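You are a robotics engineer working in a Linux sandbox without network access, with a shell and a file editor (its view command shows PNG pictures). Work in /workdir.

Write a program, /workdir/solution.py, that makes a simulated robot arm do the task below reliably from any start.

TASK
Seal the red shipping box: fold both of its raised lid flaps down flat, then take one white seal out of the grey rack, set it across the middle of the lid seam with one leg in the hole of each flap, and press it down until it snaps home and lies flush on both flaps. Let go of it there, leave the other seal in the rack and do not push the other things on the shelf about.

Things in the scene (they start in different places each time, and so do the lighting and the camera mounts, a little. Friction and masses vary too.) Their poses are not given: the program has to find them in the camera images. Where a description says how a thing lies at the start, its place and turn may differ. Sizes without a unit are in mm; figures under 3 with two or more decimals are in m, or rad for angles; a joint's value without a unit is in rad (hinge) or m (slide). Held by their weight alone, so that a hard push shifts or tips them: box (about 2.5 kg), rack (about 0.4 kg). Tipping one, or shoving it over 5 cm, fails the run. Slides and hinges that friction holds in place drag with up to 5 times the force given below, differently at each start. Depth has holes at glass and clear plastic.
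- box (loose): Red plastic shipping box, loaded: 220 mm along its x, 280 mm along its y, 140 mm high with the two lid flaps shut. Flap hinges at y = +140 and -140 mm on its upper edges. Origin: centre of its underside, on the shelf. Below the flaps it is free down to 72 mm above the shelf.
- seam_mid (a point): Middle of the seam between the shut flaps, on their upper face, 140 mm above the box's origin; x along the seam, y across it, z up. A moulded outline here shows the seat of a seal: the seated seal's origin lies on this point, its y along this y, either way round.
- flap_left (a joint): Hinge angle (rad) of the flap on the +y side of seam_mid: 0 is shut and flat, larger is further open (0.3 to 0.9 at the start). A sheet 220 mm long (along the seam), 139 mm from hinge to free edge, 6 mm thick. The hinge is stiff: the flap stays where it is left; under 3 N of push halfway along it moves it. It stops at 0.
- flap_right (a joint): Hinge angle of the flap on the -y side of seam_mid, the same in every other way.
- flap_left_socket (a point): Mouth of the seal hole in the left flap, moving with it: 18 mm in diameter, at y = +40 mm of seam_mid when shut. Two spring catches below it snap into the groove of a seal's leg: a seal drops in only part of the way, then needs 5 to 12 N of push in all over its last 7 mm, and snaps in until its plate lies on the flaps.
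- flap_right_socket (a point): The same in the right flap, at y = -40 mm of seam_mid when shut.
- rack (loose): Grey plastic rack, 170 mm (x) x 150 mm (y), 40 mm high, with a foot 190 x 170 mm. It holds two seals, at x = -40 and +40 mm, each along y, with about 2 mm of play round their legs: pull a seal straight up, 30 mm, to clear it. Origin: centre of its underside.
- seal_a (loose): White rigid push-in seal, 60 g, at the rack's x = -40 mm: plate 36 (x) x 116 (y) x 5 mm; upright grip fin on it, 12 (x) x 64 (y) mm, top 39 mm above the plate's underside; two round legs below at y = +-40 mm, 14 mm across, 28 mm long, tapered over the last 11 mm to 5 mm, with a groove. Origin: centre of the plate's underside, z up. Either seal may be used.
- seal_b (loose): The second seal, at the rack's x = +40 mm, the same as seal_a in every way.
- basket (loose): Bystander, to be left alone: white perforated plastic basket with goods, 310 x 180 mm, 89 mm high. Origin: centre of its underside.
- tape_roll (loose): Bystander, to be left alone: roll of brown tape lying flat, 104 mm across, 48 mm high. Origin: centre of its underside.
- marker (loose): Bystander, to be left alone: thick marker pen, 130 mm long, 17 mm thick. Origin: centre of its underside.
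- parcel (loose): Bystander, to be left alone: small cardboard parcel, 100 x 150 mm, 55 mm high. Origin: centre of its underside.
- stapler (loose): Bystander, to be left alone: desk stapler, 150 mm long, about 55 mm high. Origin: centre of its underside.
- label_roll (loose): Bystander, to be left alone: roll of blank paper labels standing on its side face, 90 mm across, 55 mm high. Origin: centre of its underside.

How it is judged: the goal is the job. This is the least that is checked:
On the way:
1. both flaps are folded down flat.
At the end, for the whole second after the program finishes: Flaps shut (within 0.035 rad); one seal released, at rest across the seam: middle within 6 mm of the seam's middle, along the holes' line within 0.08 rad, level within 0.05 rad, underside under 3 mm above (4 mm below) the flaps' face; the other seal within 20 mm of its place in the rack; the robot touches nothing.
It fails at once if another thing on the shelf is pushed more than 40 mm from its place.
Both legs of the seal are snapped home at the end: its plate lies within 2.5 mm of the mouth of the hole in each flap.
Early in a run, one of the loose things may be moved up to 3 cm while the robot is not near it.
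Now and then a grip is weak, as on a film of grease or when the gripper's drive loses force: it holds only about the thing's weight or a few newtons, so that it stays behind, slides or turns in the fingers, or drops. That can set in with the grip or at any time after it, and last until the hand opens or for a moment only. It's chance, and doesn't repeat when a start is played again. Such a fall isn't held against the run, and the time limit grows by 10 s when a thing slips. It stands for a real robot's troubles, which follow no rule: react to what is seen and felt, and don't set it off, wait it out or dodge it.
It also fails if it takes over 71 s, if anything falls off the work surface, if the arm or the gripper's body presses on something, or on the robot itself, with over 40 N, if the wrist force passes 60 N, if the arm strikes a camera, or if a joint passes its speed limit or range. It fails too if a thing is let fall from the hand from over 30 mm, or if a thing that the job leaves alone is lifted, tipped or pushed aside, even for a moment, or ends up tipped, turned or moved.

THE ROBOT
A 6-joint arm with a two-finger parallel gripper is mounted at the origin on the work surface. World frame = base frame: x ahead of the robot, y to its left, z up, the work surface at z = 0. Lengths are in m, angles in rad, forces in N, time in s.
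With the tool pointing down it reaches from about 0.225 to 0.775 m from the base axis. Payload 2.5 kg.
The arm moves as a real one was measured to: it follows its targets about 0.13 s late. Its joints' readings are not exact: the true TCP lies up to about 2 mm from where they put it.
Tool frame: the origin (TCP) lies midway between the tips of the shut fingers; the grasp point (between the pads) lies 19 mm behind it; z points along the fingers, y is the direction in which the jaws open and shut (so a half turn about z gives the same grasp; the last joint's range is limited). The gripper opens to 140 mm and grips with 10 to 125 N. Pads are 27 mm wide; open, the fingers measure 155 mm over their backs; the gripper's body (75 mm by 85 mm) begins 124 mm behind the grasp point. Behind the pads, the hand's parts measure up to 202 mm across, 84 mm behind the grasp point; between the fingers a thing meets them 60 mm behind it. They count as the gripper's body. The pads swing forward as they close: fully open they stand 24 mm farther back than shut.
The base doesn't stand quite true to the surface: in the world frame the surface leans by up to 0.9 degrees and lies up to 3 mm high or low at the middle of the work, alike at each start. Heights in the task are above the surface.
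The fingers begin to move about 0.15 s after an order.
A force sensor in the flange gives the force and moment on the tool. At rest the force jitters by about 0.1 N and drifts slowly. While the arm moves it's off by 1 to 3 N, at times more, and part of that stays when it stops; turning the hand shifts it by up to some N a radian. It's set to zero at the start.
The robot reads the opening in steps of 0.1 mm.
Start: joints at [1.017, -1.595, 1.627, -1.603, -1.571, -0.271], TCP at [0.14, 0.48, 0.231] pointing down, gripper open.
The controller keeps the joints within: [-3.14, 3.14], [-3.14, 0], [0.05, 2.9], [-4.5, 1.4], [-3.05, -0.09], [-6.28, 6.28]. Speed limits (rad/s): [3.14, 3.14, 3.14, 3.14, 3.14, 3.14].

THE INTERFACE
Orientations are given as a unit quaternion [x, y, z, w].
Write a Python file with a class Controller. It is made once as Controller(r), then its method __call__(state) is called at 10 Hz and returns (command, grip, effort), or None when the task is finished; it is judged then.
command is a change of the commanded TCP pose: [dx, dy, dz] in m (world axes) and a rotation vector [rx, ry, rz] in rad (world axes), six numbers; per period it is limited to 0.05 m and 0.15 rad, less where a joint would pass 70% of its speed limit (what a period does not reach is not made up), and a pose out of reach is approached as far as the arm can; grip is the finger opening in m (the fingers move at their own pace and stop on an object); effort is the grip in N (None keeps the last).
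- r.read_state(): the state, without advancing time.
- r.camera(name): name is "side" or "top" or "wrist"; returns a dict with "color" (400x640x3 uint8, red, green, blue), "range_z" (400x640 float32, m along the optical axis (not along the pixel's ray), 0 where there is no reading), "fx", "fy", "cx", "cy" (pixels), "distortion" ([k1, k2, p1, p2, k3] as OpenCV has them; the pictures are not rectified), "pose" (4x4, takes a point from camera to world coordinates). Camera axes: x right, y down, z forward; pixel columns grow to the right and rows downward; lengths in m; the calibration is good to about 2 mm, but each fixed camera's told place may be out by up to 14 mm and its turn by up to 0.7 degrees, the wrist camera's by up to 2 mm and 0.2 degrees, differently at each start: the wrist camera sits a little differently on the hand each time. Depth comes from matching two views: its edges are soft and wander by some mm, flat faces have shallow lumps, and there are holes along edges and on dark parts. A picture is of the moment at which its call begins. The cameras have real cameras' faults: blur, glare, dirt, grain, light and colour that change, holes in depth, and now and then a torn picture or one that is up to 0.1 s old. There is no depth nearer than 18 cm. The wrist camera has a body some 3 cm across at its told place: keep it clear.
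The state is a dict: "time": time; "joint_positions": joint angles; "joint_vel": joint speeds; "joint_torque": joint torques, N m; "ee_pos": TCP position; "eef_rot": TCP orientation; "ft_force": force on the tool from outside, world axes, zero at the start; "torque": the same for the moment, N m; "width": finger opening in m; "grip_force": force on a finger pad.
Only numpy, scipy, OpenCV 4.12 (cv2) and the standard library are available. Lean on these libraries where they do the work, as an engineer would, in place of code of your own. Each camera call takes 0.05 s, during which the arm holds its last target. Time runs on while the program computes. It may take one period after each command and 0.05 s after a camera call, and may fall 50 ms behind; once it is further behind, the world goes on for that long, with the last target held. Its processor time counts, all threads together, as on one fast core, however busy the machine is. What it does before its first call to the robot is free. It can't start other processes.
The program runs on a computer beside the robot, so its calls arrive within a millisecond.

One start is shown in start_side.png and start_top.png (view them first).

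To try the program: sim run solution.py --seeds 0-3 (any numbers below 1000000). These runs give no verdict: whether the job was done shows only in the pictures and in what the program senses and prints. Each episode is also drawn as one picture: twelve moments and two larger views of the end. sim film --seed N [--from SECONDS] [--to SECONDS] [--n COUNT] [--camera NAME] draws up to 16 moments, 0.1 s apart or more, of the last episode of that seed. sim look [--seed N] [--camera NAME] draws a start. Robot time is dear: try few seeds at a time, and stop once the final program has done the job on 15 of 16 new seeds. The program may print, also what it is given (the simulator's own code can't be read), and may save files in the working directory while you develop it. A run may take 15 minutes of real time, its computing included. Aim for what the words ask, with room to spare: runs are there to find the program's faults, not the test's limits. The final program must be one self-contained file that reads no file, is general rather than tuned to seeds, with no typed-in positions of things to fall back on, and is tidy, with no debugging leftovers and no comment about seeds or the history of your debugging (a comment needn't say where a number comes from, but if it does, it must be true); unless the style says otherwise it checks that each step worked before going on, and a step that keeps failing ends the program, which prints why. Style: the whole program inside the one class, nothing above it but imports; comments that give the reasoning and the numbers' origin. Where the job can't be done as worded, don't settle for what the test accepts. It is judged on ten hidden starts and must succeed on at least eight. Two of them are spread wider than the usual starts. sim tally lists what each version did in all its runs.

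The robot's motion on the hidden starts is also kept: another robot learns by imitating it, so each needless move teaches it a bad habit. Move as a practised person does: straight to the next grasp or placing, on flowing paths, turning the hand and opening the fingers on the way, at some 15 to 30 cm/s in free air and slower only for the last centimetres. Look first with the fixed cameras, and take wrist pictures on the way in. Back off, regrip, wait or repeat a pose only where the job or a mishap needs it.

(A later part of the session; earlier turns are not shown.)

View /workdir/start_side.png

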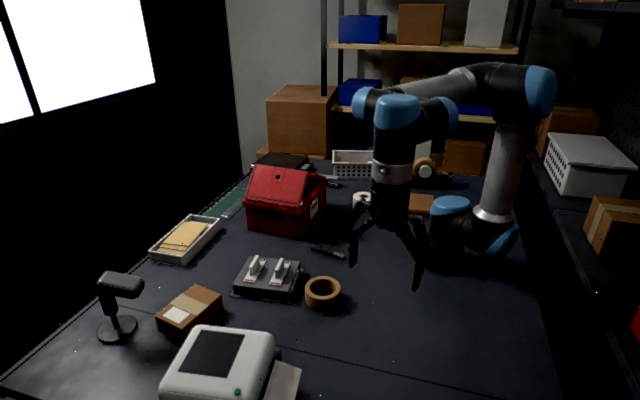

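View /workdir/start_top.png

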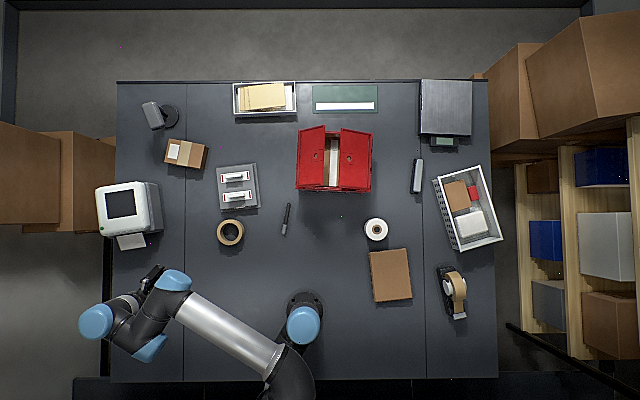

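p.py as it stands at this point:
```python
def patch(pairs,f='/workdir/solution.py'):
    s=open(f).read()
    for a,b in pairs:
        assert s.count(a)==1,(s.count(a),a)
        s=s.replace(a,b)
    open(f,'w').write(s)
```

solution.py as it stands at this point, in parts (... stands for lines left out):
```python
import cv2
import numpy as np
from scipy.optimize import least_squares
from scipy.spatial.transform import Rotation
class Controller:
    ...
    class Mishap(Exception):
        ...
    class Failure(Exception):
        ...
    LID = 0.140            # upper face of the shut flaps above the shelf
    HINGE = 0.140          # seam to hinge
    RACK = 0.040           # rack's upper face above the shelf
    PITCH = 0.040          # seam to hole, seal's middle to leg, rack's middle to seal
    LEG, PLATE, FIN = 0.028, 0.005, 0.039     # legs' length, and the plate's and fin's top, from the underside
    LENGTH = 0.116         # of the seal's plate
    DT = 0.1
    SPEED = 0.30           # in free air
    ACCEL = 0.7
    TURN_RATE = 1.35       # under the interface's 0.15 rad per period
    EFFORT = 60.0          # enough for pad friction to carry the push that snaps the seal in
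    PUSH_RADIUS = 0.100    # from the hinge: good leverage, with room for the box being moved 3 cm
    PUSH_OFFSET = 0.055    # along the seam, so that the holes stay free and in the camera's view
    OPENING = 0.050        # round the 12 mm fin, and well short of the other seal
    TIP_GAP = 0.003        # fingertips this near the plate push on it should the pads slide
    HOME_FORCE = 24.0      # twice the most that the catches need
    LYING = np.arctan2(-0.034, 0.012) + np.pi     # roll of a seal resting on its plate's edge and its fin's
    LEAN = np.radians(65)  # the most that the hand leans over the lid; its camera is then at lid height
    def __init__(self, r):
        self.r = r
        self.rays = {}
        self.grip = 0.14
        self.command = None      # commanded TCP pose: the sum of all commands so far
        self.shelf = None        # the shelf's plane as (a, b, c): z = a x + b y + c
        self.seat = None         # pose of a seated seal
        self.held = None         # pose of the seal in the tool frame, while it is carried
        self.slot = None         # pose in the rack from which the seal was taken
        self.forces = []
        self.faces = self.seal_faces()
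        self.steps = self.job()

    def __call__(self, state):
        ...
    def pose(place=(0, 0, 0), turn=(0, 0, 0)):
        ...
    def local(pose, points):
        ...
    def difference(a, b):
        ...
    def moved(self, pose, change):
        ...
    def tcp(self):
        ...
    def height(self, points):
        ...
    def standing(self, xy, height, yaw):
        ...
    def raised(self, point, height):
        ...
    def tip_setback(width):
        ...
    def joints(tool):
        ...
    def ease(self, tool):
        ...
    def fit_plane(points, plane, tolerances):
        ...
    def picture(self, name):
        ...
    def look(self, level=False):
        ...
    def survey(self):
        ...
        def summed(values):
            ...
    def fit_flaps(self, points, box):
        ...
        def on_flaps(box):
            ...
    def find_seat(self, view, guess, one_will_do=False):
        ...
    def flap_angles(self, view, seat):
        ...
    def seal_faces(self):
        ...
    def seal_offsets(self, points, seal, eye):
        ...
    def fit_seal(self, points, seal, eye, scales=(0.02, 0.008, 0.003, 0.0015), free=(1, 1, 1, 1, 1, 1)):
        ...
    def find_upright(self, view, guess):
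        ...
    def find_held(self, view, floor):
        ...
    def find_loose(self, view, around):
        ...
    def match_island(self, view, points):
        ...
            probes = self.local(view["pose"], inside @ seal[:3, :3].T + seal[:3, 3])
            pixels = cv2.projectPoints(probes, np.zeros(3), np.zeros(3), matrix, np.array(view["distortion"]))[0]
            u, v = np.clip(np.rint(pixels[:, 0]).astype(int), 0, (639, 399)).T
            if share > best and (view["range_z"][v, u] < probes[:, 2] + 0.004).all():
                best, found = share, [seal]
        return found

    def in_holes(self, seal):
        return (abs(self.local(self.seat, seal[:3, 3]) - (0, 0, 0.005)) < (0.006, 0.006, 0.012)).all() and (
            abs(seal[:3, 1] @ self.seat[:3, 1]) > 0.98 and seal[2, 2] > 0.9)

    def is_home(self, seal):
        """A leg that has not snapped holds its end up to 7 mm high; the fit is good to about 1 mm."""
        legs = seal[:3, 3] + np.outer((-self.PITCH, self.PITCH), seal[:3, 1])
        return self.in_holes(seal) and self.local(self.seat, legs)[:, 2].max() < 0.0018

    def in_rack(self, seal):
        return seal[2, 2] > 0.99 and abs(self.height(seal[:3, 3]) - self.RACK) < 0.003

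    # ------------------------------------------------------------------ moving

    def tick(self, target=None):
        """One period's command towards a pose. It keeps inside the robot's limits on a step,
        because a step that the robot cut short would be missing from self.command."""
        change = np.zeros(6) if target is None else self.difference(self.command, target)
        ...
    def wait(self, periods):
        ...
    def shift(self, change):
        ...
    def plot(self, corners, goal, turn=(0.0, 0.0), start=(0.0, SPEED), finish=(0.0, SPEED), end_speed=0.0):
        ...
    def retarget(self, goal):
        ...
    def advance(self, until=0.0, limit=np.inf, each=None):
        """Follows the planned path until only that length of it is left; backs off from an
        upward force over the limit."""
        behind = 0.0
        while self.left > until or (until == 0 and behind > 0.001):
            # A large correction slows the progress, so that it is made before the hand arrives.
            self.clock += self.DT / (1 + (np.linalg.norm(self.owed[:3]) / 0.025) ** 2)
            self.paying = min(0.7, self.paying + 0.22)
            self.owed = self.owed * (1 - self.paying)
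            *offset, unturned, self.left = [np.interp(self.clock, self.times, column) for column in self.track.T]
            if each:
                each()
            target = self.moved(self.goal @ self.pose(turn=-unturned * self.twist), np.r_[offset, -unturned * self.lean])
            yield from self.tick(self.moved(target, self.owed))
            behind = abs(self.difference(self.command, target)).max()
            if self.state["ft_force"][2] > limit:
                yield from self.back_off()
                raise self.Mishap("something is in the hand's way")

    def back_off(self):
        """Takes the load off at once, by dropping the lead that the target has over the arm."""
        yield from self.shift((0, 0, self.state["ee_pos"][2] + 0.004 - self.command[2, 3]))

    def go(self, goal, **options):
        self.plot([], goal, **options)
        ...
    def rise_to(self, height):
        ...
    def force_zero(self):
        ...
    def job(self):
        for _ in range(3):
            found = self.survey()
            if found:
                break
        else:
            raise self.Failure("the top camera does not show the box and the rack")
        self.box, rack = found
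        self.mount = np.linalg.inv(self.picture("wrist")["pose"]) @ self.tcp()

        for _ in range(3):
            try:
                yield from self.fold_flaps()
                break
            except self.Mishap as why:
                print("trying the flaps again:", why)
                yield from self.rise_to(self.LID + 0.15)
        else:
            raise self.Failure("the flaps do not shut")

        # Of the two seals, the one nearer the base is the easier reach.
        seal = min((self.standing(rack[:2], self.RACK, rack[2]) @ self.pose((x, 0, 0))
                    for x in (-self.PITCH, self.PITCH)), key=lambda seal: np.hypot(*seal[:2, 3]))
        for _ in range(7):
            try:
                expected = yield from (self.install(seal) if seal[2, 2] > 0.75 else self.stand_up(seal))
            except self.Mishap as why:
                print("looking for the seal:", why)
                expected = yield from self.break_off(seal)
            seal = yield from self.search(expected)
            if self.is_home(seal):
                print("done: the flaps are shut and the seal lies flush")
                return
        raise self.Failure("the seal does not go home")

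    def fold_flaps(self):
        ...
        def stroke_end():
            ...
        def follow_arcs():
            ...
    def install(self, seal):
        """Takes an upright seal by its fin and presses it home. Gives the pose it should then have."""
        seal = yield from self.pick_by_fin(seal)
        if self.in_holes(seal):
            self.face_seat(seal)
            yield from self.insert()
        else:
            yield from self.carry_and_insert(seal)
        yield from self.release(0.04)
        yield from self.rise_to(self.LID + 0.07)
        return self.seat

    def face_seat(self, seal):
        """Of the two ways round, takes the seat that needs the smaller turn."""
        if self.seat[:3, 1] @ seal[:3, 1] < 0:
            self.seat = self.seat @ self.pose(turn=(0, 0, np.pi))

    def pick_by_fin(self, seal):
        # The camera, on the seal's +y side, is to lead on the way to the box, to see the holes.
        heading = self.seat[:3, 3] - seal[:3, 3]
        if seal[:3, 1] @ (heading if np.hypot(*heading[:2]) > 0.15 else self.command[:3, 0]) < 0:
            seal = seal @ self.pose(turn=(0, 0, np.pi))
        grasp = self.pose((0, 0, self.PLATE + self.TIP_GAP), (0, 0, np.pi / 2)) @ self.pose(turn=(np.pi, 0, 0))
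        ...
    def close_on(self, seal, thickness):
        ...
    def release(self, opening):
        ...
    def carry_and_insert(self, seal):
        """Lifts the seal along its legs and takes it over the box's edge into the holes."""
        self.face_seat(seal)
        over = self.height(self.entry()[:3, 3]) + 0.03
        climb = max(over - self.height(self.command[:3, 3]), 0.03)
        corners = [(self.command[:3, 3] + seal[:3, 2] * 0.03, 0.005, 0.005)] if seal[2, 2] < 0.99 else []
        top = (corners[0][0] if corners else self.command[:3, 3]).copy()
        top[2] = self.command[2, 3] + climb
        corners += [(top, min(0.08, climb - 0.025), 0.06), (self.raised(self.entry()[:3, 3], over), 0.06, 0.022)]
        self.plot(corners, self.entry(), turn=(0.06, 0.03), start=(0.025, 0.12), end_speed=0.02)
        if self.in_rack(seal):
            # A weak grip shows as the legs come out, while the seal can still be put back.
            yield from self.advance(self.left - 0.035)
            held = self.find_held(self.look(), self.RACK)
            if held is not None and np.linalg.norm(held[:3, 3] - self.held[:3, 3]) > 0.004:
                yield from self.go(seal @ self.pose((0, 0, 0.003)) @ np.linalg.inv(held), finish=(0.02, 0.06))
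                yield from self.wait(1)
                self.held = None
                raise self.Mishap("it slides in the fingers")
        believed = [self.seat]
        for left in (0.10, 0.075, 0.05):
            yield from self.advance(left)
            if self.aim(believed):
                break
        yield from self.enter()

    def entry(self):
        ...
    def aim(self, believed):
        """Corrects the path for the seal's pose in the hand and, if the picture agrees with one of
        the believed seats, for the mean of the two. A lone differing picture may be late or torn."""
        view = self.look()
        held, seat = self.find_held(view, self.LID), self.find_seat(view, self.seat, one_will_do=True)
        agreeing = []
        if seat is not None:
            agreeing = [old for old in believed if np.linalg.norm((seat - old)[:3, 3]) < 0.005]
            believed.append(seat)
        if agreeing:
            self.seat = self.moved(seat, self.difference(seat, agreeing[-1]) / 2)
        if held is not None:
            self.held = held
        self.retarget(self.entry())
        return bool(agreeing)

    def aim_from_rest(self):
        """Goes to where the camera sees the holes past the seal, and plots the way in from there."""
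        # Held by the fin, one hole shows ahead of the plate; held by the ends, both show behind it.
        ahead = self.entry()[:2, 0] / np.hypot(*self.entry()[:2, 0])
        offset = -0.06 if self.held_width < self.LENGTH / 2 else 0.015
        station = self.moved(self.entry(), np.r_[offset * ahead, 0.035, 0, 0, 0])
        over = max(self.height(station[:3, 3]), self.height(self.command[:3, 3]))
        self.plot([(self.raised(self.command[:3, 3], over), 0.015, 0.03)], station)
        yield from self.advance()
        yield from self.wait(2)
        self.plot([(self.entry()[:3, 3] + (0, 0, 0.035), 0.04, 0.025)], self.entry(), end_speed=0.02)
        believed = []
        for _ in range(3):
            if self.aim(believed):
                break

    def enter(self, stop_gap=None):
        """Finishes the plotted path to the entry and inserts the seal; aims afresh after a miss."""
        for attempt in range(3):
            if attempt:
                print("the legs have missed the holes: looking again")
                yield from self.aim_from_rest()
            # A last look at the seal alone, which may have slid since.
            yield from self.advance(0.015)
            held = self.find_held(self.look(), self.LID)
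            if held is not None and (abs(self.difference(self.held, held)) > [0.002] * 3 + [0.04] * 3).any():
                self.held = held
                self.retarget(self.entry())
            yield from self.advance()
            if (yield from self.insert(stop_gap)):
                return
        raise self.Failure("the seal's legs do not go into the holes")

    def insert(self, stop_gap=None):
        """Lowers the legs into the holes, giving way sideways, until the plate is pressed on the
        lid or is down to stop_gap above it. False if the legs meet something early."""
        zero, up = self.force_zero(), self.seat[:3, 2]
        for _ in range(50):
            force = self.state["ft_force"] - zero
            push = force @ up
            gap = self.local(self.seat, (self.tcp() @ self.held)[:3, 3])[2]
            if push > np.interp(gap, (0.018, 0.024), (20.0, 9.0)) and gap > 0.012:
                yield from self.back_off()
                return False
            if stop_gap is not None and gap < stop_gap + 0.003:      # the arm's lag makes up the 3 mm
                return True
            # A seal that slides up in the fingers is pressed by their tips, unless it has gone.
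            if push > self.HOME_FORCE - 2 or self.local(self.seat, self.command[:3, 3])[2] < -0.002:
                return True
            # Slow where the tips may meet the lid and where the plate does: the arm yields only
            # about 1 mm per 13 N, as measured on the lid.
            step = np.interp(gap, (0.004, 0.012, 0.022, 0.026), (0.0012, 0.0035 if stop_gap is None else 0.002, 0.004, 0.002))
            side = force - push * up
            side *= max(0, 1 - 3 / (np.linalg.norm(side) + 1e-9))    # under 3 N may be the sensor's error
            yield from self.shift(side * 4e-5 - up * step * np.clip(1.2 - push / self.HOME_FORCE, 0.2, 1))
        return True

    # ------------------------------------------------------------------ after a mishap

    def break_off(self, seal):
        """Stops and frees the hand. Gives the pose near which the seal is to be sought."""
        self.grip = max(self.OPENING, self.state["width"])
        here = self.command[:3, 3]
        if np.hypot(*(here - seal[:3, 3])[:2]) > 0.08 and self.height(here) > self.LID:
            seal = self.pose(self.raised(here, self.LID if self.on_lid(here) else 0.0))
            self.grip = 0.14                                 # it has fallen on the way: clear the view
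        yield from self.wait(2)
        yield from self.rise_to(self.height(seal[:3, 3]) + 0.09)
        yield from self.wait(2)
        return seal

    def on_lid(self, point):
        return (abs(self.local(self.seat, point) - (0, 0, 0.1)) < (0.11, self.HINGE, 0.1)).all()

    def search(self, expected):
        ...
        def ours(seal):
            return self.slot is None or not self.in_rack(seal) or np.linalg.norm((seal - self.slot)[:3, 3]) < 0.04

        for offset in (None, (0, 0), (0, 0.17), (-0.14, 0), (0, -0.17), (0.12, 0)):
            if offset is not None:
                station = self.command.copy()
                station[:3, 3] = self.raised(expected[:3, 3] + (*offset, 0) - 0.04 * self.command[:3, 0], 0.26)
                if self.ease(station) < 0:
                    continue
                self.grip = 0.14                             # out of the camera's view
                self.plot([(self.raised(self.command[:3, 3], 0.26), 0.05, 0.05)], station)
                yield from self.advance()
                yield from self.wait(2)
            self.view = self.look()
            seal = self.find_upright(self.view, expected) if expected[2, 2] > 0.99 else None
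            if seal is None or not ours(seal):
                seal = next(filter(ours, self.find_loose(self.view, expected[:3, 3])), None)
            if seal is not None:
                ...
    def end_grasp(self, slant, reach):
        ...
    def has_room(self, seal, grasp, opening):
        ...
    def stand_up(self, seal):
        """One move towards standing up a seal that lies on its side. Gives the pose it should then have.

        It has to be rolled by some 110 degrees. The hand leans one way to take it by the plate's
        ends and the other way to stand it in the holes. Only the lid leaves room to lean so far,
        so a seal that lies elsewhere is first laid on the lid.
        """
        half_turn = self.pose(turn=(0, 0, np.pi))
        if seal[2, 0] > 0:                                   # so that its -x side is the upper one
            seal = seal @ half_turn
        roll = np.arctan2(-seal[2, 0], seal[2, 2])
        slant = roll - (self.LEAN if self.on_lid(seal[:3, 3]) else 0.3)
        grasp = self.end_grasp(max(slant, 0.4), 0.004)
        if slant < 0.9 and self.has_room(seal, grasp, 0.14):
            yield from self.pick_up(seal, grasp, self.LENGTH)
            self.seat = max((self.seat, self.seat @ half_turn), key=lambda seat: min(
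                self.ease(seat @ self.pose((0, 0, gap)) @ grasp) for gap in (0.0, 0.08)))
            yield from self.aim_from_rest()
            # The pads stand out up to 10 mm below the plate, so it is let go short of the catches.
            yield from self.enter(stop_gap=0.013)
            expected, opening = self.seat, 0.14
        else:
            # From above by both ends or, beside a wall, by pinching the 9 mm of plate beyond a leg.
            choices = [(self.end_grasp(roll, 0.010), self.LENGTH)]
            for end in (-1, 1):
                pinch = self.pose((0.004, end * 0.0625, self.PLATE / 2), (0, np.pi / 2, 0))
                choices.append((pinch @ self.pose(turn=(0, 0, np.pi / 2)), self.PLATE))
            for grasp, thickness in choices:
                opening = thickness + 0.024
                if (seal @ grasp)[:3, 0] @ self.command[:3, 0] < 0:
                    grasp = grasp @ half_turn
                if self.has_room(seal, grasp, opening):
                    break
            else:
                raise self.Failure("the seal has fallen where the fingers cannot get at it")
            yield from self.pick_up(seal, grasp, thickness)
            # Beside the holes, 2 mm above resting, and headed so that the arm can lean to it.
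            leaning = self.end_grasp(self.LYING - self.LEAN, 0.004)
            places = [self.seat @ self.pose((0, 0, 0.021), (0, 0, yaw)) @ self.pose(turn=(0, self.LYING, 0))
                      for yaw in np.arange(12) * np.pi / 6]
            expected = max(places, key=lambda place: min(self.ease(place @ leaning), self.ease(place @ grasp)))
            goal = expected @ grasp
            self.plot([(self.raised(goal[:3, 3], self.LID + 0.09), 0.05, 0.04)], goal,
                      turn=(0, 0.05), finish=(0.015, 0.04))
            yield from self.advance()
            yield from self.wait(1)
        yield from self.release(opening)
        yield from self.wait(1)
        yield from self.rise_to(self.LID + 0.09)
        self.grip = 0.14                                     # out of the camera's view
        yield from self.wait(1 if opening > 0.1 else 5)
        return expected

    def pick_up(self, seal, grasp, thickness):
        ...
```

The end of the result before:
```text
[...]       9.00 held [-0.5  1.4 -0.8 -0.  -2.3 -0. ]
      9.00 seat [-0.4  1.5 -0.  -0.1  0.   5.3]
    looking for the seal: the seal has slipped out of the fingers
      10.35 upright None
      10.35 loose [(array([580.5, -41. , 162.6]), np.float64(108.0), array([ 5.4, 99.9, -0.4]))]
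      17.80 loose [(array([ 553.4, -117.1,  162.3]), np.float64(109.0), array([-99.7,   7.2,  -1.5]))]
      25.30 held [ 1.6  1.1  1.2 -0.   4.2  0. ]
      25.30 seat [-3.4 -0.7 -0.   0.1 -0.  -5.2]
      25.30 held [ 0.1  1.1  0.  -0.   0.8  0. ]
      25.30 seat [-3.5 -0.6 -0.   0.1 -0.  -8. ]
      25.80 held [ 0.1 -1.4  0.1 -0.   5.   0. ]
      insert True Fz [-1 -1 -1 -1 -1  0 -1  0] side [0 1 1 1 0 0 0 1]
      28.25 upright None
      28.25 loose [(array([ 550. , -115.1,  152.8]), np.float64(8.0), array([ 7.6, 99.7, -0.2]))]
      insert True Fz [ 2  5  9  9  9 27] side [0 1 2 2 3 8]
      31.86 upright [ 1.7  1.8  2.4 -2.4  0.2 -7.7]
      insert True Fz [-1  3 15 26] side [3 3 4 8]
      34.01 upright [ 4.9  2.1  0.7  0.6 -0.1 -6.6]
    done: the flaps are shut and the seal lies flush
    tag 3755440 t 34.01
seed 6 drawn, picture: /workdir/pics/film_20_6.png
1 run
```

```bash
cd /workdir; cat > e6.py <<'E'
from p import patch
s=open('solution.py').read()
old=s[s.index('    def in_holes('):s.index('    def in_rack(')]
patch([(old,'''    def in_holes(self, seal):
        """An upright seal that is nearer to the lid than its legs are long has them in the holes."""
        return seal[2, 2] > 0.9 and (abs(self.local(self.seat, seal[:3, 3])) < (0.035, 0.035, 0.018)).all()

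    def is_home(self, seal):
        """Whether the last picture shows the plate on the lid at both legs. A leg that has not
        snapped holds its end up to 7 mm high."""
        x, y, z = self.local(self.seat, self.view["xyz"][::3, ::3][self.view["scene"][::3, ::3]]).T
        lid = z[(abs(abs(x) - 0.05) < 0.025) & (abs(y) < 0.08) & (abs(z) < 0.005)]
        legs = self.local(self.seat, seal[:3, 3] + np.outer((-self.PITCH, self.PITCH), seal[:3, 1]))
        return self.in_holes(seal) and legs[:, 2].max() - (np.median(lid) if len(lid) else 0) < 0.0016

'''),
('''        seal = yield from self.pick_by_fin(seal)
        if self.in_holes(seal):
            self.face_seat(seal)
            yield from self.insert()
        else:
            yield from self.carry_and_insert(seal)
''','''        if self.in_holes(seal):
            # It may lean in the holes; the jaws straighten it about the place where its legs go in.
            gap = self.local(self.seat, seal[:3, 3])[2]
            self.seat[:2, 3] = seal[:2, 3] - gap * seal[:2, 2]
            yield from self.pick_by_fin(self.seat @ self.pose((0, 0, gap)))
            yield from self.insert()
        else:
            seal = yield from self.pick_by_fin(seal)
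            yield from self.carry_and_insert(seal)
'''),
('''    def face_seat(self, seal):
        """Of the two ways round, takes the seat that needs the smaller turn."""
        if self.seat[:3, 1] @ seal[:3, 1] < 0:
            self.seat = self.seat @ self.pose(turn=(0, 0, np.pi))

''',''),
('''        self.face_seat(seal)
''','''        if self.seat[:3, 1] @ seal[:3, 1] < 0:               # either way round will do: take the smaller turn
            self.seat = self.seat @ self.pose(turn=(0, 0, np.pi))
'''),
("    def aim_from_rest(self):","    def aim_from_rest(self, believed):"),
('''        believed = []
        for _ in range(3):''','''        for _ in range(3):'''),
('''                yield from self.aim_from_rest()
            # A last''','''                yield from self.aim_from_rest([])
            # A last'''),
("yield from self.aim_from_rest()\n","yield from self.aim_from_rest([self.seat])\n"),
("A lone differing picture may be late or torn.","A lone differing picture may be torn."),
('''            held = self.find_held(self.look(), self.RACK)
            if held is not None and np.linalg.norm(held[:3, 3] - self.held[:3, 3]) > 0.004:
                yield from self.go(seal @ self.pose((0, 0, 0.003)) @ np.linalg.inv(held), finish=(0.02, 0.06))
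                yield from self.wait(1)
''','''            view = self.look()
            held = self.find_held(view, self.RACK)
            if held is not None and np.linalg.norm(held[:3, 3] - self.held[:3, 3]) > 0.005:
                if self.height((view["tool"] @ held)[:3, 3]) > self.RACK + 0.006:
                    yield from self.go(seal @ self.pose((0, 0, 0.003)) @ np.linalg.inv(held), finish=(0.02, 0.06))
'''),
('''        self.seat = None         # pose of a seated seal
''','''        self.mount = None        # pose of the tool in the wrist camera's frame
        self.box = None          # see fit_flaps
        self.seat = None         # pose of a seated seal
'''),
('''        self.slot = None ''','''        self.held_width = 0.0    # the opening that was read on gripping it
        self.view = None         # the picture in which the seal was last sought
        self.slot = None '''),
])
E
python3 e6.py
cat > miss.txt <<'E'

_Dev=Controller
class Controller(_Dev):
    _bad=True;_f=True
    def entry(s):
        e=super().entry()
        if s._bad: e[0,3]+=.011
        return e
    def insert(s,g=None):
        o=yield from super().insert(g); s._bad=False; return o
    def fold_flaps(s):
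        g=super().fold_flaps()
        for o in g:
            yield o
            if s._f and s.command[2,3]<.165:
                s._f=False; raise s.Mishap('forced')
E
cat solution.py devtail.py miss.txt > miss.py; cat solution.py devtail.py drop.txt | sed "s/COND/b<0.07/" > dropC.py
sim run miss.py --seeds 7-7 & sim run dropC.py --seeds 8-8; wait
```

```text
seed 7: ran (17.96 s, 0.06 s of it while the program computed)
  peaks (forces smoothed over 0.04 s; joint_speed as a share of its limit): {'wrist_N': 29.49, 'joint_speed': 0.54}
  printed:
      0.00 box [ 598.6   96.7 -135.   764.2  680.6]
      2.06 box [ 600.5   98.  -163.8  780.9  679.3]
      2.51 box [ 602.6   97.  -160.1  783.8  677.7]
    trying the flaps again: forced
      4.06 box [ 590.8   89.7 -160.9  296.9  247.9]
      4.61 box [ 588.4   89.8 -162.6  298.5  246.8]
      6.26 seat [ 0.9 -0.3  0.   0.  -0.  -3.3]
      flaps [-1.5 -1.4] touch -0.6 F [8, 10, 26, 25]
      8.41 upright [ 0.1 -0.7  0.1 -4.7 -1.3 11.6]
      8.56 upright [ 0.1  0.1 -0.1 -1.4 -0.1 31.9]
      9.91 held [  0.4  -0.8   4.8  -0.  -12.   -0. ]
      11.26 held [  0.4   0.1   5.   -0.  -13.   -0. ]
      11.26 seat [ 0.1 -1.2  0.  -0.2  0.  13.2]
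      11.71 held [-0.1 -0.1 -0.  -0.  -0.8 -0. ]
      insert False Fz [-1 -1  8 23 10] side [0 1 1 6 3]
    the legs have missed the holes: looking again
      13.46 held [ 0.1  0.5 -0.   0.   0.4  0. ]
      13.46 seat [-0.3 -0.6 -0.   0.   0.   0. ]
      13.46 held [-0.3 -0.9 -0.2 -0.  -6.3 -0. ]
      13.46 seat [ 0.2 -0.8  0.   0.   0.   0. ]
      14.16 held [-0.1  0.2  0.2  0.   6.2  0. ]
      insert True Fz [-1 -1 -2  0  0  1  0  0 -1  2  8 10 -2 12 23] side [ 1  1  0  1  0  1  1  1  1  1  3  4  1  6 11]
      16.61 upright [ 0.8  0.5  0.2 -1.9  0.3 -6.3]
    done: the flaps are shut and the seal lies flush
    tag 3326959 t 16.61
seed 7 drawn, picture: /workdir/pics/film_21_7.png
1 run
seed 8: ran (17.0 s)
  peaks (forces smoothed over 0.04 s; joint_speed as a share of its limit): {'wrist_N': 55.73, 'joint_speed': 0.56}
  printed:
      0.00 box [ 525.3 -251.2  174.6  646.4  646.2]
      2.90 box [ 536.5 -242.9  175.2  666.3  675.6]
      3.35 box [ 538.2 -242.5  172.1  668.7  671.8]
      4.70 seat [-0.4 -0.7 -0.   0.  -0.  -3.2]
      flaps [-1.4  1.1] touch 1.0 F [12, 12, 25, 23]
      6.85 upright [-0.8  6.6  0.5  7.  -1.4 49.3]
      7.10 upright [-0.  -0.4 -0.3 -5.5  1.2  0.6]
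      8.35 held [-0.2  0.4 -1.6 -0.  -4.2 -0. ]
      9.80 held [ 0.1  0.8 -1.3  0.   1.2  0. ]
      9.80 seat [ 0.8  0.7  0.  -0.1  0.1  7.3]
      DROP 10.05 [ 539.7 -194.8  210.4]
      10.25 held [ 0.4  0.1  4.7 -0.  -8.4 -0. ]
      insert False Fz [ 1  4  7  9  5 -3 44 29] side [ 0  1  1  2  1  1 19 15]
    the legs have missed the holes: looking again
      12.50 held [-2.8 -1.5 20.5  0.   5.1  0. ]
      12.50 seat [0.4 0.2 0.  0.  0.  0. ]
      12.50 held [-0.1  0.3 -0.  -0.  -3.7 -0. ]
      12.50 seat [ 0.6 -0.2  0.   0.   0.   0. ]
      13.30 held [-0.4  0.3 -0.   0.   2.   0. ]
      insert True Fz [-1  0  0  0  0  0  0  0  0  3  9  5  0 14 26] side [0 1 1 1 1 1 1 1 1 1 1 1 6 5 9]
      15.65 upright [-0.3 -1.1  0.3  0.4 -0.  -8.7]
    done: the flaps are shut and the seal lies flush
    tag 3736994 t 15.65
seed 8 drawn, picture: /workdir/pics/film_22_8.png
1 run
```

```bash
cd /workdir; cat > e7.py <<'E'
from p import patch
s=open('solution.py').read()
old=s[s.index('    def insert('):s.index('    # ------------------------------------------------------------------ after a mishap')]
patch([(old,'''    def insert(self, stop_gap=None):
        """Lowers the legs into the holes, giving way sideways, until the plate is pressed on the
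        lid or is down to stop_gap above it. False if the legs meet something early."""
        def gap():
            return self.local(self.seat, (self.tcp() @ self.held)[:3, 3])[2]

        zero, up, touched = self.force_zero(), self.seat[:3, 2], False
        for _ in range(60):
            force = self.state["ft_force"] - zero
            push = force @ up
            if gap() > 0.012 and push > np.interp(gap(), (0.018, 0.024), (20.0, 11.0)):
                # Either the legs have missed, or the seal has slid down and is further in than thought.
                yield from self.back_off(0.001)
                held = self.find_held(self.look(), self.LID)
                if held is not None:
                    self.held = held
                if gap() > 0.012:
                    return False
                yield from self.wait(1)
                continue
            if stop_gap is not None and gap() < stop_gap + 0.003:    # the arm's lag makes up the 3 mm
                break
            # Should the pads slide, the fingertips press on the plate, which they never get below.
            if push > self.HOME_FORCE - 2 or self.local(self.seat, self.command[:3, 3])[2] < -0.002:
                break
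            # The arm yields only about 1 mm per 13 N, as measured on the lid. So it goes slowly
            # where the legs may meet the lid, where the plate does, and from any touch onwards.
            touched = touched or push > 3.5
            step = np.interp(gap(), (0.004, 0.012, 0.022, 0.026), (0.0014, 0.0035, 0.0035, 0.002))
            if touched or stop_gap is not None:
                step = 0.0014
            side = force - push * up
            side *= max(0, 1 - 3 / (np.linalg.norm(side) + 1e-9))    # under 3 N may be the sensor's error
            yield from self.shift(side * 4e-5 - up * step * np.clip(1.4 - push / self.HOME_FORCE, 0.3, 1))
        return True

'''),
('''    def back_off(self):''','''    def back_off(self, distance):'''),
("+ 0.004 - self.command[2, 3]","+ distance - self.command[2, 3]"),
("yield from self.back_off()","yield from self.back_off(0.004)"),
])
E
python3 e7.py; cat solution.py devtail.py drop.txt | sed "s/COND/b<0.07/" > dropC.py; sim run dropC.py --seeds 8-8; cat -n solution.py; awk 'length>120' solution.py
```

```text
seed 8: ran (14.4 s)
  peaks (forces smoothed over 0.04 s; joint_speed as a share of its limit): {'wrist_N': 33.03, 'joint_speed': 0.56}
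  printed:
      0.00 box [ 525.3 -251.2  174.6  646.4  646.2]
      2.90 box [ 536.5 -242.9  175.2  666.3  675.6]
      3.35 box [ 538.2 -242.5  172.1  668.7  671.8]
      4.70 seat [-0.4 -0.7 -0.   0.  -0.  -3.2]
      flaps [-1.4  1.1] touch 1.0 F [12, 12, 25, 23]
      6.85 upright [-0.8  6.6  0.5  7.  -1.4 49.3]
      7.10 upright [-0.  -0.4 -0.3 -5.5  1.2  0.6]
      8.35 held [-0.2  0.4 -1.6 -0.  -4.2 -0. ]
      9.80 held [ 0.1  0.8 -1.3  0.   1.2  0. ]
      9.80 seat [ 0.8  0.7  0.  -0.1  0.1  7.3]
      DROP 10.05 [ 539.7 -194.8  210.4]
      10.25 held [ 1.1 -1.1 10.4 -0.  -8.  -0. ]
      11.90 held [-3.   0.2 14.1 -0.  -6.2 -0. ]
      insert True Fz [ 0  0  1  5  8 11  8  0  0  1  1 26 19 -5  0 14 28] side [ 0  1  1  1  0  1  0  1  1  1  1 10  8  2  1  5 11]
      13.05 upright [  0.1   2.6   0.4  -1.   -0.3 -11.5]
    done: the flaps are shut and the seal lies flush
    tag 3736994 t 13.05
seed 8 drawn, picture: /workdir/pics/film_23_8.png
1 run
     1	import cv2
     2	import numpy as np
     3	from scipy.optimize import least_squares
     4	from scipy.spatial.transform import Rotation
     5	
     6	
     7	class Controller:
     8	    """Folds both flaps of the red box in one stroke, then snaps a seal across the seam.
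     9	
    10	    The job is a generator that yields one command per period. Poses are 4x4 matrices, in the
    11	    world frame unless said otherwise. The top camera gives rough places; everything that is
    12	    touched is measured again on the way in with the wrist camera's depth, which, unlike its
    13	    colour, does not wash out on white and grey parts.
    14	    """
    15	
    16	    class Mishap(Exception):
    17	        """A step did not work, and may be tried again."""
    18	
    19	    class Failure(Exception):
    20	        """The job cannot go on."""
    21	
    22	    # Sizes from the task description.
    23	    LID = 0.140            # upper face of the shut flaps above the shelf
    24	    HINGE = 0.140          # seam to hinge
    25	    RACK = 0.040           # rack's upper face above the shelf
    26	    PITCH = 0.040          # seam to hole, seal's middle to leg, rack's middle to seal
    27	    LEG, PLATE, FIN = 0.028, 0.005, 0.039     # legs' length, and the plate's and fin's top, from the underside
    28	    LENGTH = 0.116         # of the seal's plate
    29	
    30	    DT = 0.1
    31	    SPEED = 0.30           # in free air
    32	    ACCEL = 0.7
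    33	    TURN_RATE = 1.35       # under the interface's 0.15 rad per period
    34	    EFFORT = 60.0          # enough for pad friction to carry the push that snaps the seal in
    35	    PUSH_RADIUS = 0.100    # from the hinge: good leverage, with room for the box being moved 3 cm
    36	    PUSH_OFFSET = 0.055    # along the seam, so that the holes stay free and in the camera's view
    37	    OPENING = 0.050        # round the 12 mm fin, and well short of the other seal
    38	    TIP_GAP = 0.003        # fingertips this near the plate push on it should the pads slide
    39	    HOME_FORCE = 24.0      # twice the most that the catches need
    40	    LYING = np.arctan2(-0.034, 0.012) + np.pi     # roll of a seal resting on its plate's edge and its fin's
    41	    LEAN = np.radians(65)  # the most that the hand leans over the lid; its camera is then at lid height
    42	
    43	    def __init__(self, r):
    44	        self.r = r
    45	        self.rays = {}
    46	        self.grip = 0.14
    47	        self.command = None      # commanded TCP pose: the sum of all commands so far
    48	        self.shelf = None        # the shelf's plane as (a, b, c): z = a x + b y + c
    49	        self.mount = None        # pose of the tool in the wrist camera's frame
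    50	        self.box = None          # see fit_flaps
    51	        self.seat = None         # pose of a seated seal
    52	        self.held = None         # pose of the seal in the tool frame, while it is carried
    53	        self.held_width = 0.0    # the opening that was read on gripping it
    54	        self.view = None         # the picture in which the seal was last sought
    55	        self.slot = None         # pose in the rack from which the seal was taken
    56	        self.forces = []
    57	        self.faces = self.seal_faces()
    58	        self.steps = self.job()
    59	
    60	    def __call__(self, state):
    61	        self.state = state
    62	        self.forces = self.forces[-3:] + [np.array(state["ft_force"])]
    63	        if self.command is None:
    64	            self.command = self.tcp()
    65	        try:
    66	            return next(self.steps, None)
    67	        except self.Failure as why:
    68	            print("giving up:", why)
    69	            return None
    70	
    71	    # ------------------------------------------------------------------ geometry
    72	
    73	    @staticmethod
    74	    def pose(place=(0, 0, 0), turn=(0, 0, 0)):
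    75	        pose = np.eye(4)
    76	        pose[:3, :3] = Rotation.from_rotvec(turn).as_matrix()
    77	        pose[:3, 3] = place
    78	        return pose
    79	
    80	    @staticmethod
    81	    def local(pose, points):
    82	        return (points - pose[:3, 3]) @ pose[:3, :3]
    83	
    84	    @staticmethod
    85	    def difference(a, b):
    86	        """The shift and rotation vector, in world axes, that take pose a to pose b."""
    87	        turn = Rotation.from_matrix(b[:3, :3] @ a[:3, :3].T).as_rotvec()
    88	        return np.r_[b[:3, 3] - a[:3, 3], turn]
    89	
    90	    def moved(self, pose, change):
    91	        result = self.pose(pose[:3, 3] + change[:3], change[3:])
    92	        result[:3, :3] = result[:3, :3] @ pose[:3, :3]
    93	        return result
    94	
    95	    def tcp(self):
    96	        return self.pose(self.state["ee_pos"], Rotation.from_quat(self.state["eef_rot"]).as_rotvec())
    97	
    98	    def height(self, points):
    99	        return points[..., 2] - points[..., :2] @ self.shelf[:2] - self.shelf[2]
   100	
   101	    def standing(self, xy, height, yaw):
   102	        """A pose square to the (leaning) shelf."""
   103	        a, b, c = self.shelf
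   104	        return self.pose((*xy, a * xy[0] + b * xy[1] + c), (b, -a, 0)) @ self.pose((0, 0, height), (0, 0, yaw))
   105	
   106	    def raised(self, point, height):
   107	        return np.r_[point[:2], point[2] - self.height(point) + height]
   108	
   109	    @staticmethod
   110	    def tip_setback(width):
   111	        """How far the fingertips stand behind the TCP: they swing on an arc, taken as a
   112	        parabola through the task's 24 mm when fully open."""
   113	        return 0.024 * (width / 0.14) ** 2
   114	
   115	    @staticmethod
   116	    def joints(tool):
   117	        """Joint angles (the last but for a constant) for a tool pose, elbow up; NaN if out of
   118	        reach. The link lengths are fitted to the robot's own joint and TCP readings."""
   119	        approach = tool[:3, 2]
   120	        wrist = tool[:3, 3] - 0.344 * approach
   121	        with np.errstate(invalid="ignore"):
   122	            base = np.arctan2(wrist[1], wrist[0]) - np.arcsin(0.134 / np.hypot(*wrist[:2]))
   123	            out, side = np.array([np.cos(base), np.sin(base), 0]), np.array([-np.sin(base), np.cos(base), 0])
   124	            link = np.cross(side, approach)
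   125	            link /= -np.linalg.norm(link)
   126	            x, z = (wrist - 0.1 * link) @ out, wrist[2] - 0.1 * link[2] - 0.163
   127	            elbow = np.arccos((x * x + z * z - 0.425 ** 2 - 0.392 ** 2) / (2 * 0.425 * 0.392))
   128	        shoulder = -np.arctan2(z, x) - np.arctan2(0.392 * np.sin(elbow), 0.425 + 0.392 * np.cos(elbow))
   129	        pitch = -np.pi / 2 - np.arctan2(link[2], link @ out) - shoulder - elbow
   130	        return np.array([base, shoulder, elbow, pitch, -np.arccos(approach @ side),
   131	                         np.arctan2(link @ tool[:3, 1], -link @ tool[:3, 0])])
   132	
   133	    def ease(self, tool):
   134	        """How far (rad) the arm is from stretched, folded or singular; negative if too near."""
   135	        _, _, elbow, _, wrist, _ = self.joints(tool)
   136	        return np.nan_to_num(np.min([elbow - 0.3, 2.7 - elbow, 1.25 - abs(wrist + np.pi / 2)]), nan=-1.0)
   137	
   138	    @staticmethod
   139	    def fit_plane(points, plane, tolerances):
   140	        terms = np.c_[points[:, :2], np.ones(len(points))]
   141	        for tolerance in tolerances:
   142	            near = abs(terms @ plane - points[:, 2]) < tolerance
   143	            if near.sum() < 50:
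   144	                break
   145	            plane = np.linalg.lstsq(terms[near], points[near, 2], rcond=None)[0]
   146	        return plane
   147	
   148	    # ------------------------------------------------------------------ seeing
   149	
   150	    def picture(self, name):
   151	        """A camera's picture, with a world point ("xyz") and a flag ("valid") for each pixel."""
   152	        view = self.r.camera(name)
   153	        if name not in self.rays:
   154	            # The lens is smooth, so every fourth pixel is undistorted and the rest interpolated.
   155	            matrix = np.array([[view["fx"], 0, view["cx"]], [0, view["fy"], view["cy"]], [0, 0, 1]])
   156	            pixels = np.dstack(np.meshgrid(np.arange(1.5, 640, 4), np.arange(1.5, 400, 4)))
   157	            flat = cv2.undistortPointsIter(pixels.reshape(-1, 1, 2), matrix, np.array(view["distortion"]),
   158	                                           None, None, (cv2.TERM_CRITERIA_COUNT, 20, 0))
   159	            flat = cv2.resize(flat.reshape(100, 160, 2), (640, 400))
   160	            self.rays[name] = np.dstack([flat, np.ones((400, 640))]).astype(np.float32)
   161	        view["rays"] = self.rays[name]
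   162	        view["xyz"] = cv2.transform(view["rays"] * view["range_z"][..., None], view["pose"][:3])
   163	        view["valid"] = view["range_z"] > 0
   164	        return view
   165	
   166	    def look(self, level=False):
   167	        """A wrist picture, with "scene" flagging the pixels that are not the fingers.
   168	
   169	        With level, the shelf's plane is taken from it; the hand must then not be rising or
   170	        sinking fast. Otherwise the points are set on the known plane, so that heights agree
   171	        from one picture to the next.
   172	        """
   173	        view = self.picture("wrist")
   174	        view["tool"] = view["pose"] @ self.mount             # where the hand was, even if the picture is late
   175	        sample = view["xyz"][40:360:5, 100:540:5][view["valid"][40:360:5, 100:540:5]].astype(float)
   176	        heights = self.height(sample)
   177	        counts, edges = np.histogram(heights, 30, (-0.03, 0.03))
   178	        offset = edges[counts.argmax()] + 0.001
   179	        if level:
   180	            self.shelf = self.fit_plane(sample, self.shelf + (0, 0, offset), (0.008, 0.004, 0.0025))
   181	            offset = 0.0
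   182	        elif counts.max() > 100:
   183	            offset = np.median(heights[abs(heights - offset) < 0.004])
   184	        else:
   185	            offset = 0.0
   186	        in_tool = cv2.transform(view["xyz"], np.linalg.inv(view["tool"])[:3])
   187	        fingers = (abs(in_tool[..., 0]) < 0.022) & (in_tool[..., 2] < 0.004) & (
   188	            abs(abs(in_tool[..., 1]) - self.state["width"] / 2 - 0.008) < 0.016)
   189	        view["in_tool"] = in_tool
   190	        view["scene"] = view["valid"] & ~fingers
   191	        view["xyz"][..., 2] -= offset
   192	        view["height"] = self.height(view["xyz"])
   193	        return view
   194	
   195	    def survey(self):
   196	        """Rough box (see fit_flaps) and rack (x, y, yaw) from the top camera, or None."""
   197	        view = self.picture("top")
   198	        points, colour = view["xyz"][view["valid"]], view["color"][view["valid"]]
   199	        corner, cell, shape = np.array([0.1, -0.7]), 0.005, (170, 280)     # all that the arm reaches
   200	        index = np.floor((points[:, :2] - corner) / cell).astype(int)
   201	        keep = (index >= 0).all(1) & (index < shape).all(1) & (abs(points[:, 2] - 0.12) < 0.18)
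   202	        points, colour, index = points[keep].astype(float), colour[keep].astype(float), index[keep]
   203	        low = points[points[:, 2] < 0.04][::7]
   204	        self.shelf = self.fit_plane(low, np.array([0, 0, np.median(low[:, 2])]), (0.02, 0.01, 0.006))
   205	        heights = self.height(points)
   206	        index = np.ravel_multi_index(index.T, shape)
   207	
   208	        def summed(values):
   209	            total = np.bincount(index, values, shape[0] * shape[1]).reshape(shape)
   210	            return cv2.GaussianBlur(total.astype(np.float32), (3, 3), 0.6)
   211	
   212	        count = summed(None) + 1e-6
   213	
   214	        # The box is the largest red thing at lid height; the dilation bridges the gap between its flaps.
   215	        red = (colour[:, 0] > 1.2 * colour[:, 1:].max(1)) & (heights > self.LID - 0.025)
   216	        mask = cv2.morphologyEx(np.uint8(summed(red) / count > 0.5), cv2.MORPH_OPEN, np.ones((3, 3)))
   217	        if mask.sum() < 600:
   218	            return None
   219	        labels = cv2.connectedComponents(cv2.dilate(mask, np.ones((23, 23))))[1] * mask
   220	        cells = np.argwhere(labels == 1 + np.bincount(labels.ravel())[1:].argmax())
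   221	        centre, sides, angle = cv2.minAreaRect(np.float32(corner + (cells + 0.5) * cell))
   222	        yaw = np.radians(angle) + (np.pi / 2 if sides[0] > sides[1] else 0)
   223	        yaw = (yaw + np.pi / 2) % np.pi - np.pi / 2
   224	        box = self.fit_flaps(points, np.array([*centre, yaw, 0.6, 0.6]))
   225	
   226	        # The rack is the best match for its relief together with its two white plates.
   227	        relief = np.clip(summed(heights) / count, 0, 0.09)
   228	        white = summed(colour.min(1)) / count
   229	        u, v = np.mgrid[-22:23, -22:23] * cell
   230	        best = (0, None)
   231	        for yaw in np.arange(-np.pi / 2, np.pi / 2, np.pi / 24):
   232	            x, y = abs(u * np.cos(yaw) + v * np.sin(yaw)), abs(v * np.cos(yaw) - u * np.sin(yaw))
   233	            body = (x < 0.085) & (y < 0.075)
   234	            plates = (abs(x - self.PITCH) < 0.018) & (y < 0.058)
   235	            fins = (abs(x - self.PITCH) < 0.006) & (y < 0.032)
   236	            model = np.float32(body * self.RACK + plates * self.PLATE + fins * (self.FIN - self.PLATE))
   237	            score = cv2.matchTemplate(relief, cv2.GaussianBlur(model, (5, 5), 1), cv2.TM_CCOEFF_NORMED)
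   238	            score += 0.5 * cv2.matchTemplate(white, np.float32(plates - body * plates.sum() / body.sum()),
   239	                                             cv2.TM_CCOEFF_NORMED)
< truncated lines 262-747 >
...       if self.in_rack(seal):
   726	            # A weak grip shows as the legs come out, while the seal can still be put back.
   727	            yield from self.advance(self.left - 0.035)
   728	            view = self.look()
   729	            held = self.find_held(view, self.RACK)
   730	            if held is not None and np.linalg.norm(held[:3, 3] - self.held[:3, 3]) > 0.005:
   731	                if self.height((view["tool"] @ held)[:3, 3]) > self.RACK + 0.006:
   732	                    yield from self.go(seal @ self.pose((0, 0, 0.003)) @ np.linalg.inv(held), finish=(0.02, 0.06))
   733	                self.held = None
   734	                raise self.Mishap("it slides in the fingers")
   735	        believed = [self.seat]
   736	        for left in (0.10, 0.075, 0.05):
   737	            yield from self.advance(left)
   738	            if self.aim(believed):
   739	                break
   740	        yield from self.enter()
   741	
   742	    def entry(self):
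   743	        """The tool's pose that has the legs' tips just above the holes."""
   744	        return self.seat @ self.pose((0, 0, self.LEG + 0.003)) @ np.linalg.inv(self.held)
   745	
   746	    def aim(self, believed):
   747	        """Corrects the path for the seal's pose in the hand and, if the picture agrees with one of
   748	        the believed seats, for the mean of the two. A lone differing picture may be torn."""
   749	        view = self.look()
   750	        held, seat = self.find_held(view, self.LID), self.find_seat(view, self.seat, one_will_do=True)
   751	        agreeing = []
   752	        if seat is not None:
   753	            agreeing = [old for old in believed if np.linalg.norm((seat - old)[:3, 3]) < 0.005]
   754	            believed.append(seat)
   755	        if agreeing:
   756	            self.seat = self.moved(seat, self.difference(seat, agreeing[-1]) / 2)
   757	        if held is not None:
   758	            self.held = held
   759	        self.retarget(self.entry())
   760	        return bool(agreeing)
   761	
   762	    def aim_from_rest(self, believed):
   763	        """Goes to where the camera sees the holes past the seal, and plots the way in from there."""
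   764	        # Held by the fin, one hole shows ahead of the plate; held by the ends, both show behind it.
   765	        ahead = self.entry()[:2, 0] / np.hypot(*self.entry()[:2, 0])
   766	        offset = -0.06 if self.held_width < self.LENGTH / 2 else 0.015
   767	        station = self.moved(self.entry(), np.r_[offset * ahead, 0.035, 0, 0, 0])
   768	        over = max(self.height(station[:3, 3]), self.height(self.command[:3, 3]))
   769	        self.plot([(self.raised(self.command[:3, 3], over), 0.015, 0.03)], station)
   770	        yield from self.advance()
   771	        yield from self.wait(2)
   772	        self.plot([(self.entry()[:3, 3] + (0, 0, 0.035), 0.04, 0.025)], self.entry(), end_speed=0.02)
   773	        for _ in range(3):
   774	            if self.aim(believed):
   775	                break
   776	
   777	    def enter(self, stop_gap=None):
   778	        """Finishes the plotted path to the entry and inserts the seal; aims afresh after a miss."""
   779	        for attempt in range(3):
   780	            if attempt:
   781	                print("the legs have missed the holes: looking again")
   782	                yield from self.aim_from_rest([])
   783	            # A last look at the seal alone, which may have slid since.
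   784	            yield from self.advance(0.015)
   785	            held = self.find_held(self.look(), self.LID)
   786	            if held is not None and (abs(self.difference(self.held, held)) > [0.002] * 3 + [0.04] * 3).any():
   787	                self.held = held
   788	                self.retarget(self.entry())
   789	            yield from self.advance()
   790	            if (yield from self.insert(stop_gap)):
   791	                return
   792	        raise self.Failure("the seal's legs do not go into the holes")
   793	
   794	    def insert(self, stop_gap=None):
   795	        """Lowers the legs into the holes, giving way sideways, until the plate is pressed on the
   796	        lid or is down to stop_gap above it. False if the legs meet something early."""
   797	        def gap():
   798	            return self.local(self.seat, (self.tcp() @ self.held)[:3, 3])[2]
   799	
   800	        zero, up, touched = self.force_zero(), self.seat[:3, 2], False
   801	        for _ in range(60):
   802	            force = self.state["ft_force"] - zero
   803	            push = force @ up
   804	            if gap() > 0.012 and push > np.interp(gap(), (0.018, 0.024), (20.0, 11.0)):
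   805	                # Either the legs have missed, or the seal has slid down and is further in than thought.
   806	                yield from self.back_off(0.001)
   807	                held = self.find_held(self.look(), self.LID)
   808	                if held is not None:
   809	                    self.held = held
   810	                if gap() > 0.012:
   811	                    return False
   812	                yield from self.wait(1)
   813	                continue
   814	            if stop_gap is not None and gap() < stop_gap + 0.003:    # the arm's lag makes up the 3 mm
   815	                break
   816	            # Should the pads slide, the fingertips press on the plate, which they never get below.
   817	            if push > self.HOME_FORCE - 2 or self.local(self.seat, self.command[:3, 3])[2] < -0.002:
   818	                break
   819	            # The arm yields only about 1 mm per 13 N, as measured on the lid. So it goes slowly
   820	            # where the legs may meet the lid, where the plate does, and from any touch onwards.
   821	            touched = touched or push > 3.5
   822	            step = np.interp(gap(), (0.004, 0.012, 0.022, 0.026), (0.0014, 0.0035, 0.0035, 0.002))
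   823	            if touched or stop_gap is not None:
   824	                step = 0.0014
   825	            side = force - push * up
   826	            side *= max(0, 1 - 3 / (np.linalg.norm(side) + 1e-9))    # under 3 N may be the sensor's error
   827	            yield from self.shift(side * 4e-5 - up * step * np.clip(1.4 - push / self.HOME_FORCE, 0.3, 1))
   828	        return True
   829	
   830	    # ------------------------------------------------------------------ after a mishap
   831	
   832	    def break_off(self, seal):
   833	        """Stops and frees the hand. Gives the pose near which the seal is to be sought."""
   834	        self.grip = max(self.OPENING, self.state["width"])
   835	        here = self.command[:3, 3]
   836	        if np.hypot(*(here - seal[:3, 3])[:2]) > 0.08 and self.height(here) > self.LID:
   837	            seal = self.pose(self.raised(here, self.LID if self.on_lid(here) else 0.0))
   838	            self.grip = 0.14                                 # it has fallen on the way: clear the view
   839	        yield from self.wait(2)
   840	        yield from self.rise_to(self.height(seal[:3, 3]) + 0.09)
   841	        yield from self.wait(2)
   842	        return seal
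   843	
   844	    def on_lid(self, point):
   845	        return (abs(self.local(self.seat, point) - (0, 0, 0.1)) < (0.11, self.HINGE, 0.1)).all()
   846	
   847	    def search(self, expected):
   848	        """The pose of the seal in use: sought from where the hand is, then from higher up all round.
   849	        The seal left in the rack is not taken instead of a lost one."""
   850	        def ours(seal):
   851	            return self.slot is None or not self.in_rack(seal) or np.linalg.norm((seal - self.slot)[:3, 3]) < 0.04
   852	
   853	        for offset in (None, (0, 0), (0, 0.17), (-0.14, 0), (0, -0.17), (0.12, 0)):
   854	            if offset is not None:
   855	                station = self.command.copy()
   856	                station[:3, 3] = self.raised(expected[:3, 3] + (*offset, 0) - 0.04 * self.command[:3, 0], 0.26)
   857	                if self.ease(station) < 0:
   858	                    continue
   859	                self.grip = 0.14                             # out of the camera's view
   860	                self.plot([(self.raised(self.command[:3, 3], 0.26), 0.05, 0.05)], station)
   861	                yield from self.advance()
   862	                yield from self.wait(2)
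   863	            self.view = self.look()
   864	            seal = self.find_upright(self.view, expected) if expected[2, 2] > 0.99 else None
   865	            if seal is None or not ours(seal):
   866	                seal = next(filter(ours, self.find_loose(self.view, expected[:3, 3])), None)
   867	            if seal is not None:
   868	                if self.slot is None:
   869	                    self.slot = seal
   870	                return seal
   871	        raise self.Failure("the seal is nowhere to be seen")
   872	
   873	    def end_grasp(self, slant, reach):
   874	        """The tool's pose in the seal's frame, gripping the ends of the plate. It is turned by slant
   875	        about the long axis from straight above the fin, with the camera on the fin's side, and its
   876	        fingertips reach that far past the plate's middle."""
   877	        return (self.pose((0, 0, self.PLATE - 0.001), (0, np.pi - slant, 0)) @
   878	                self.pose((0, 0, reach + self.tip_setback(self.LENGTH)), (0, 0, np.pi)))
   879	
   880	    def has_room(self, seal, grasp, opening):
   881	        """Whether the arm reaches the grasp, and the last picture shows nothing where the hand would be."""
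   882	        view = self.view
   883	        smooth = cv2.morphologyEx(view["range_z"], cv2.MORPH_GRADIENT, np.ones((3, 3))) < 0.008
   884	        points = view["xyz"][view["scene"] & smooth & (view["height"] > 0.004)]
   885	        points = points[np.linalg.norm(points - seal[:3, 3], axis=1) < 0.25]
   886	        points = points[np.linalg.norm(self.seal_offsets(points, seal, view["pose"][:3, 3])[1], axis=1) > 0.006]
   887	        x, y, z = self.local(seal @ grasp, points).T
   888	        x, y = abs(x), abs(y)
   889	        fingers = (x < 0.016) & (y < opening / 2 + 0.01) & (z < 0.002 - self.tip_setback(opening))
   890	        knuckles = (x < 0.025) & (y < 0.072 + 0.24 * opening) & (z < -0.075)
   891	        body = (x < 0.042) & (y < 0.047) & (z < -0.138)
   892	        return self.ease(seal @ grasp) > 0 and (fingers | knuckles | body).sum() < 20
   893	
   894	    def stand_up(self, seal):
   895	        """One move towards standing up a seal that lies on its side. Gives the pose it should then have.
   896	
   897	        It has to be rolled by some 110 degrees. The hand leans one way to take it by the plate's
   898	        ends and the other way to stand it in the holes. Only the lid leaves room to lean so far,
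   899	        so a seal that lies elsewhere is first laid on the lid.
   900	        """
   901	        half_turn = self.pose(turn=(0, 0, np.pi))
   902	        if seal[2, 0] > 0:                                   # so that its -x side is the upper one
   903	            seal = seal @ half_turn
   904	        roll = np.arctan2(-seal[2, 0], seal[2, 2])
   905	        slant = roll - (self.LEAN if self.on_lid(seal[:3, 3]) else 0.3)
   906	        grasp = self.end_grasp(max(slant, 0.4), 0.004)
   907	        if slant < 0.9 and self.has_room(seal, grasp, 0.14):
   908	            yield from self.pick_up(seal, grasp, self.LENGTH)
   909	            self.seat = max((self.seat, self.seat @ half_turn), key=lambda seat: min(
   910	                self.ease(seat @ self.pose((0, 0, gap)) @ grasp) for gap in (0.0, 0.08)))
   911	            yield from self.aim_from_rest([self.seat])
   912	            # The pads stand out up to 10 mm below the plate, so it is let go short of the catches.
   913	            yield from self.enter(stop_gap=0.013)
   914	            expected, opening = self.seat, 0.14
   915	        else:
   916	            # From above by both ends or, beside a wall, by pinching the 9 mm of plate beyond a leg.
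   917	            choices = [(self.end_grasp(roll, 0.010), self.LENGTH)]
   918	            for end in (-1, 1):
   919	                pinch = self.pose((0.004, end * 0.0625, self.PLATE / 2), (0, np.pi / 2, 0))
   920	                choices.append((pinch @ self.pose(turn=(0, 0, np.pi / 2)), self.PLATE))
   921	            for grasp, thickness in choices:
   922	                opening = thickness + 0.024
   923	                if (seal @ grasp)[:3, 0] @ self.command[:3, 0] < 0:
   924	                    grasp = grasp @ half_turn
   925	                if self.has_room(seal, grasp, opening):
   926	                    break
   927	            else:
   928	                raise self.Failure("the seal has fallen where the fingers cannot get at it")
   929	            yield from self.pick_up(seal, grasp, thickness)
   930	            # Beside the holes, 2 mm above resting, and headed so that the arm can lean to it.
   931	            leaning = self.end_grasp(self.LYING - self.LEAN, 0.004)
   932	            places = [self.seat @ self.pose((0, 0, 0.021), (0, 0, yaw)) @ self.pose(turn=(0, self.LYING, 0))
   933	                      for yaw in np.arange(12) * np.pi / 6]
   934	            expected = max(places, key=lambda place: min(self.ease(place @ leaning), self.ease(place @ grasp)))
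   935	            goal = expected @ grasp
   936	            self.plot([(self.raised(goal[:3, 3], self.LID + 0.09), 0.05, 0.04)], goal,
   937	                      turn=(0, 0.05), finish=(0.015, 0.04))
   938	            yield from self.advance()
   939	            yield from self.wait(1)
   940	        yield from self.release(opening)
   941	        yield from self.wait(1)
   942	        yield from self.rise_to(self.LID + 0.09)
   943	        self.grip = 0.14                                     # out of the camera's view
   944	        yield from self.wait(1 if opening > 0.1 else 5)
   945	        return expected
   946	
   947	    def pick_up(self, seal, grasp, thickness):
   948	        """Takes up a fallen seal: the hand turns while high, and comes in along its fingers."""
   949	        goal, over = seal @ grasp, self.LID + 0.09
   950	        near = goal[:3, 3] - 0.04 * goal[:3, 2]
   951	        above = goal.copy()
   952	        above[:3, 3] = self.raised(near, over)
   953	        self.grip = thickness + 0.024
   954	        self.plot([(self.raised(self.command[:3, 3], max(over, self.height(self.command[:3, 3]))), 0.04, 0.04)],
   955	                  above, turn=(0.06, 0))
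   956	        yield from self.advance()
   957	        self.plot([(near, 0.02, 0.015)], goal, finish=(0.03, 0.05))
   958	        yield from self.advance(0, self.force_zero()[2] + 12.0)
   959	        yield from self.close_on(seal, thickness)
   960	        yield from self.rise_to(over)
            target = self.moved(self.goal @ self.pose(turn=-unturned * self.twist), np.r_[offset, -unturned * self.lean])
```

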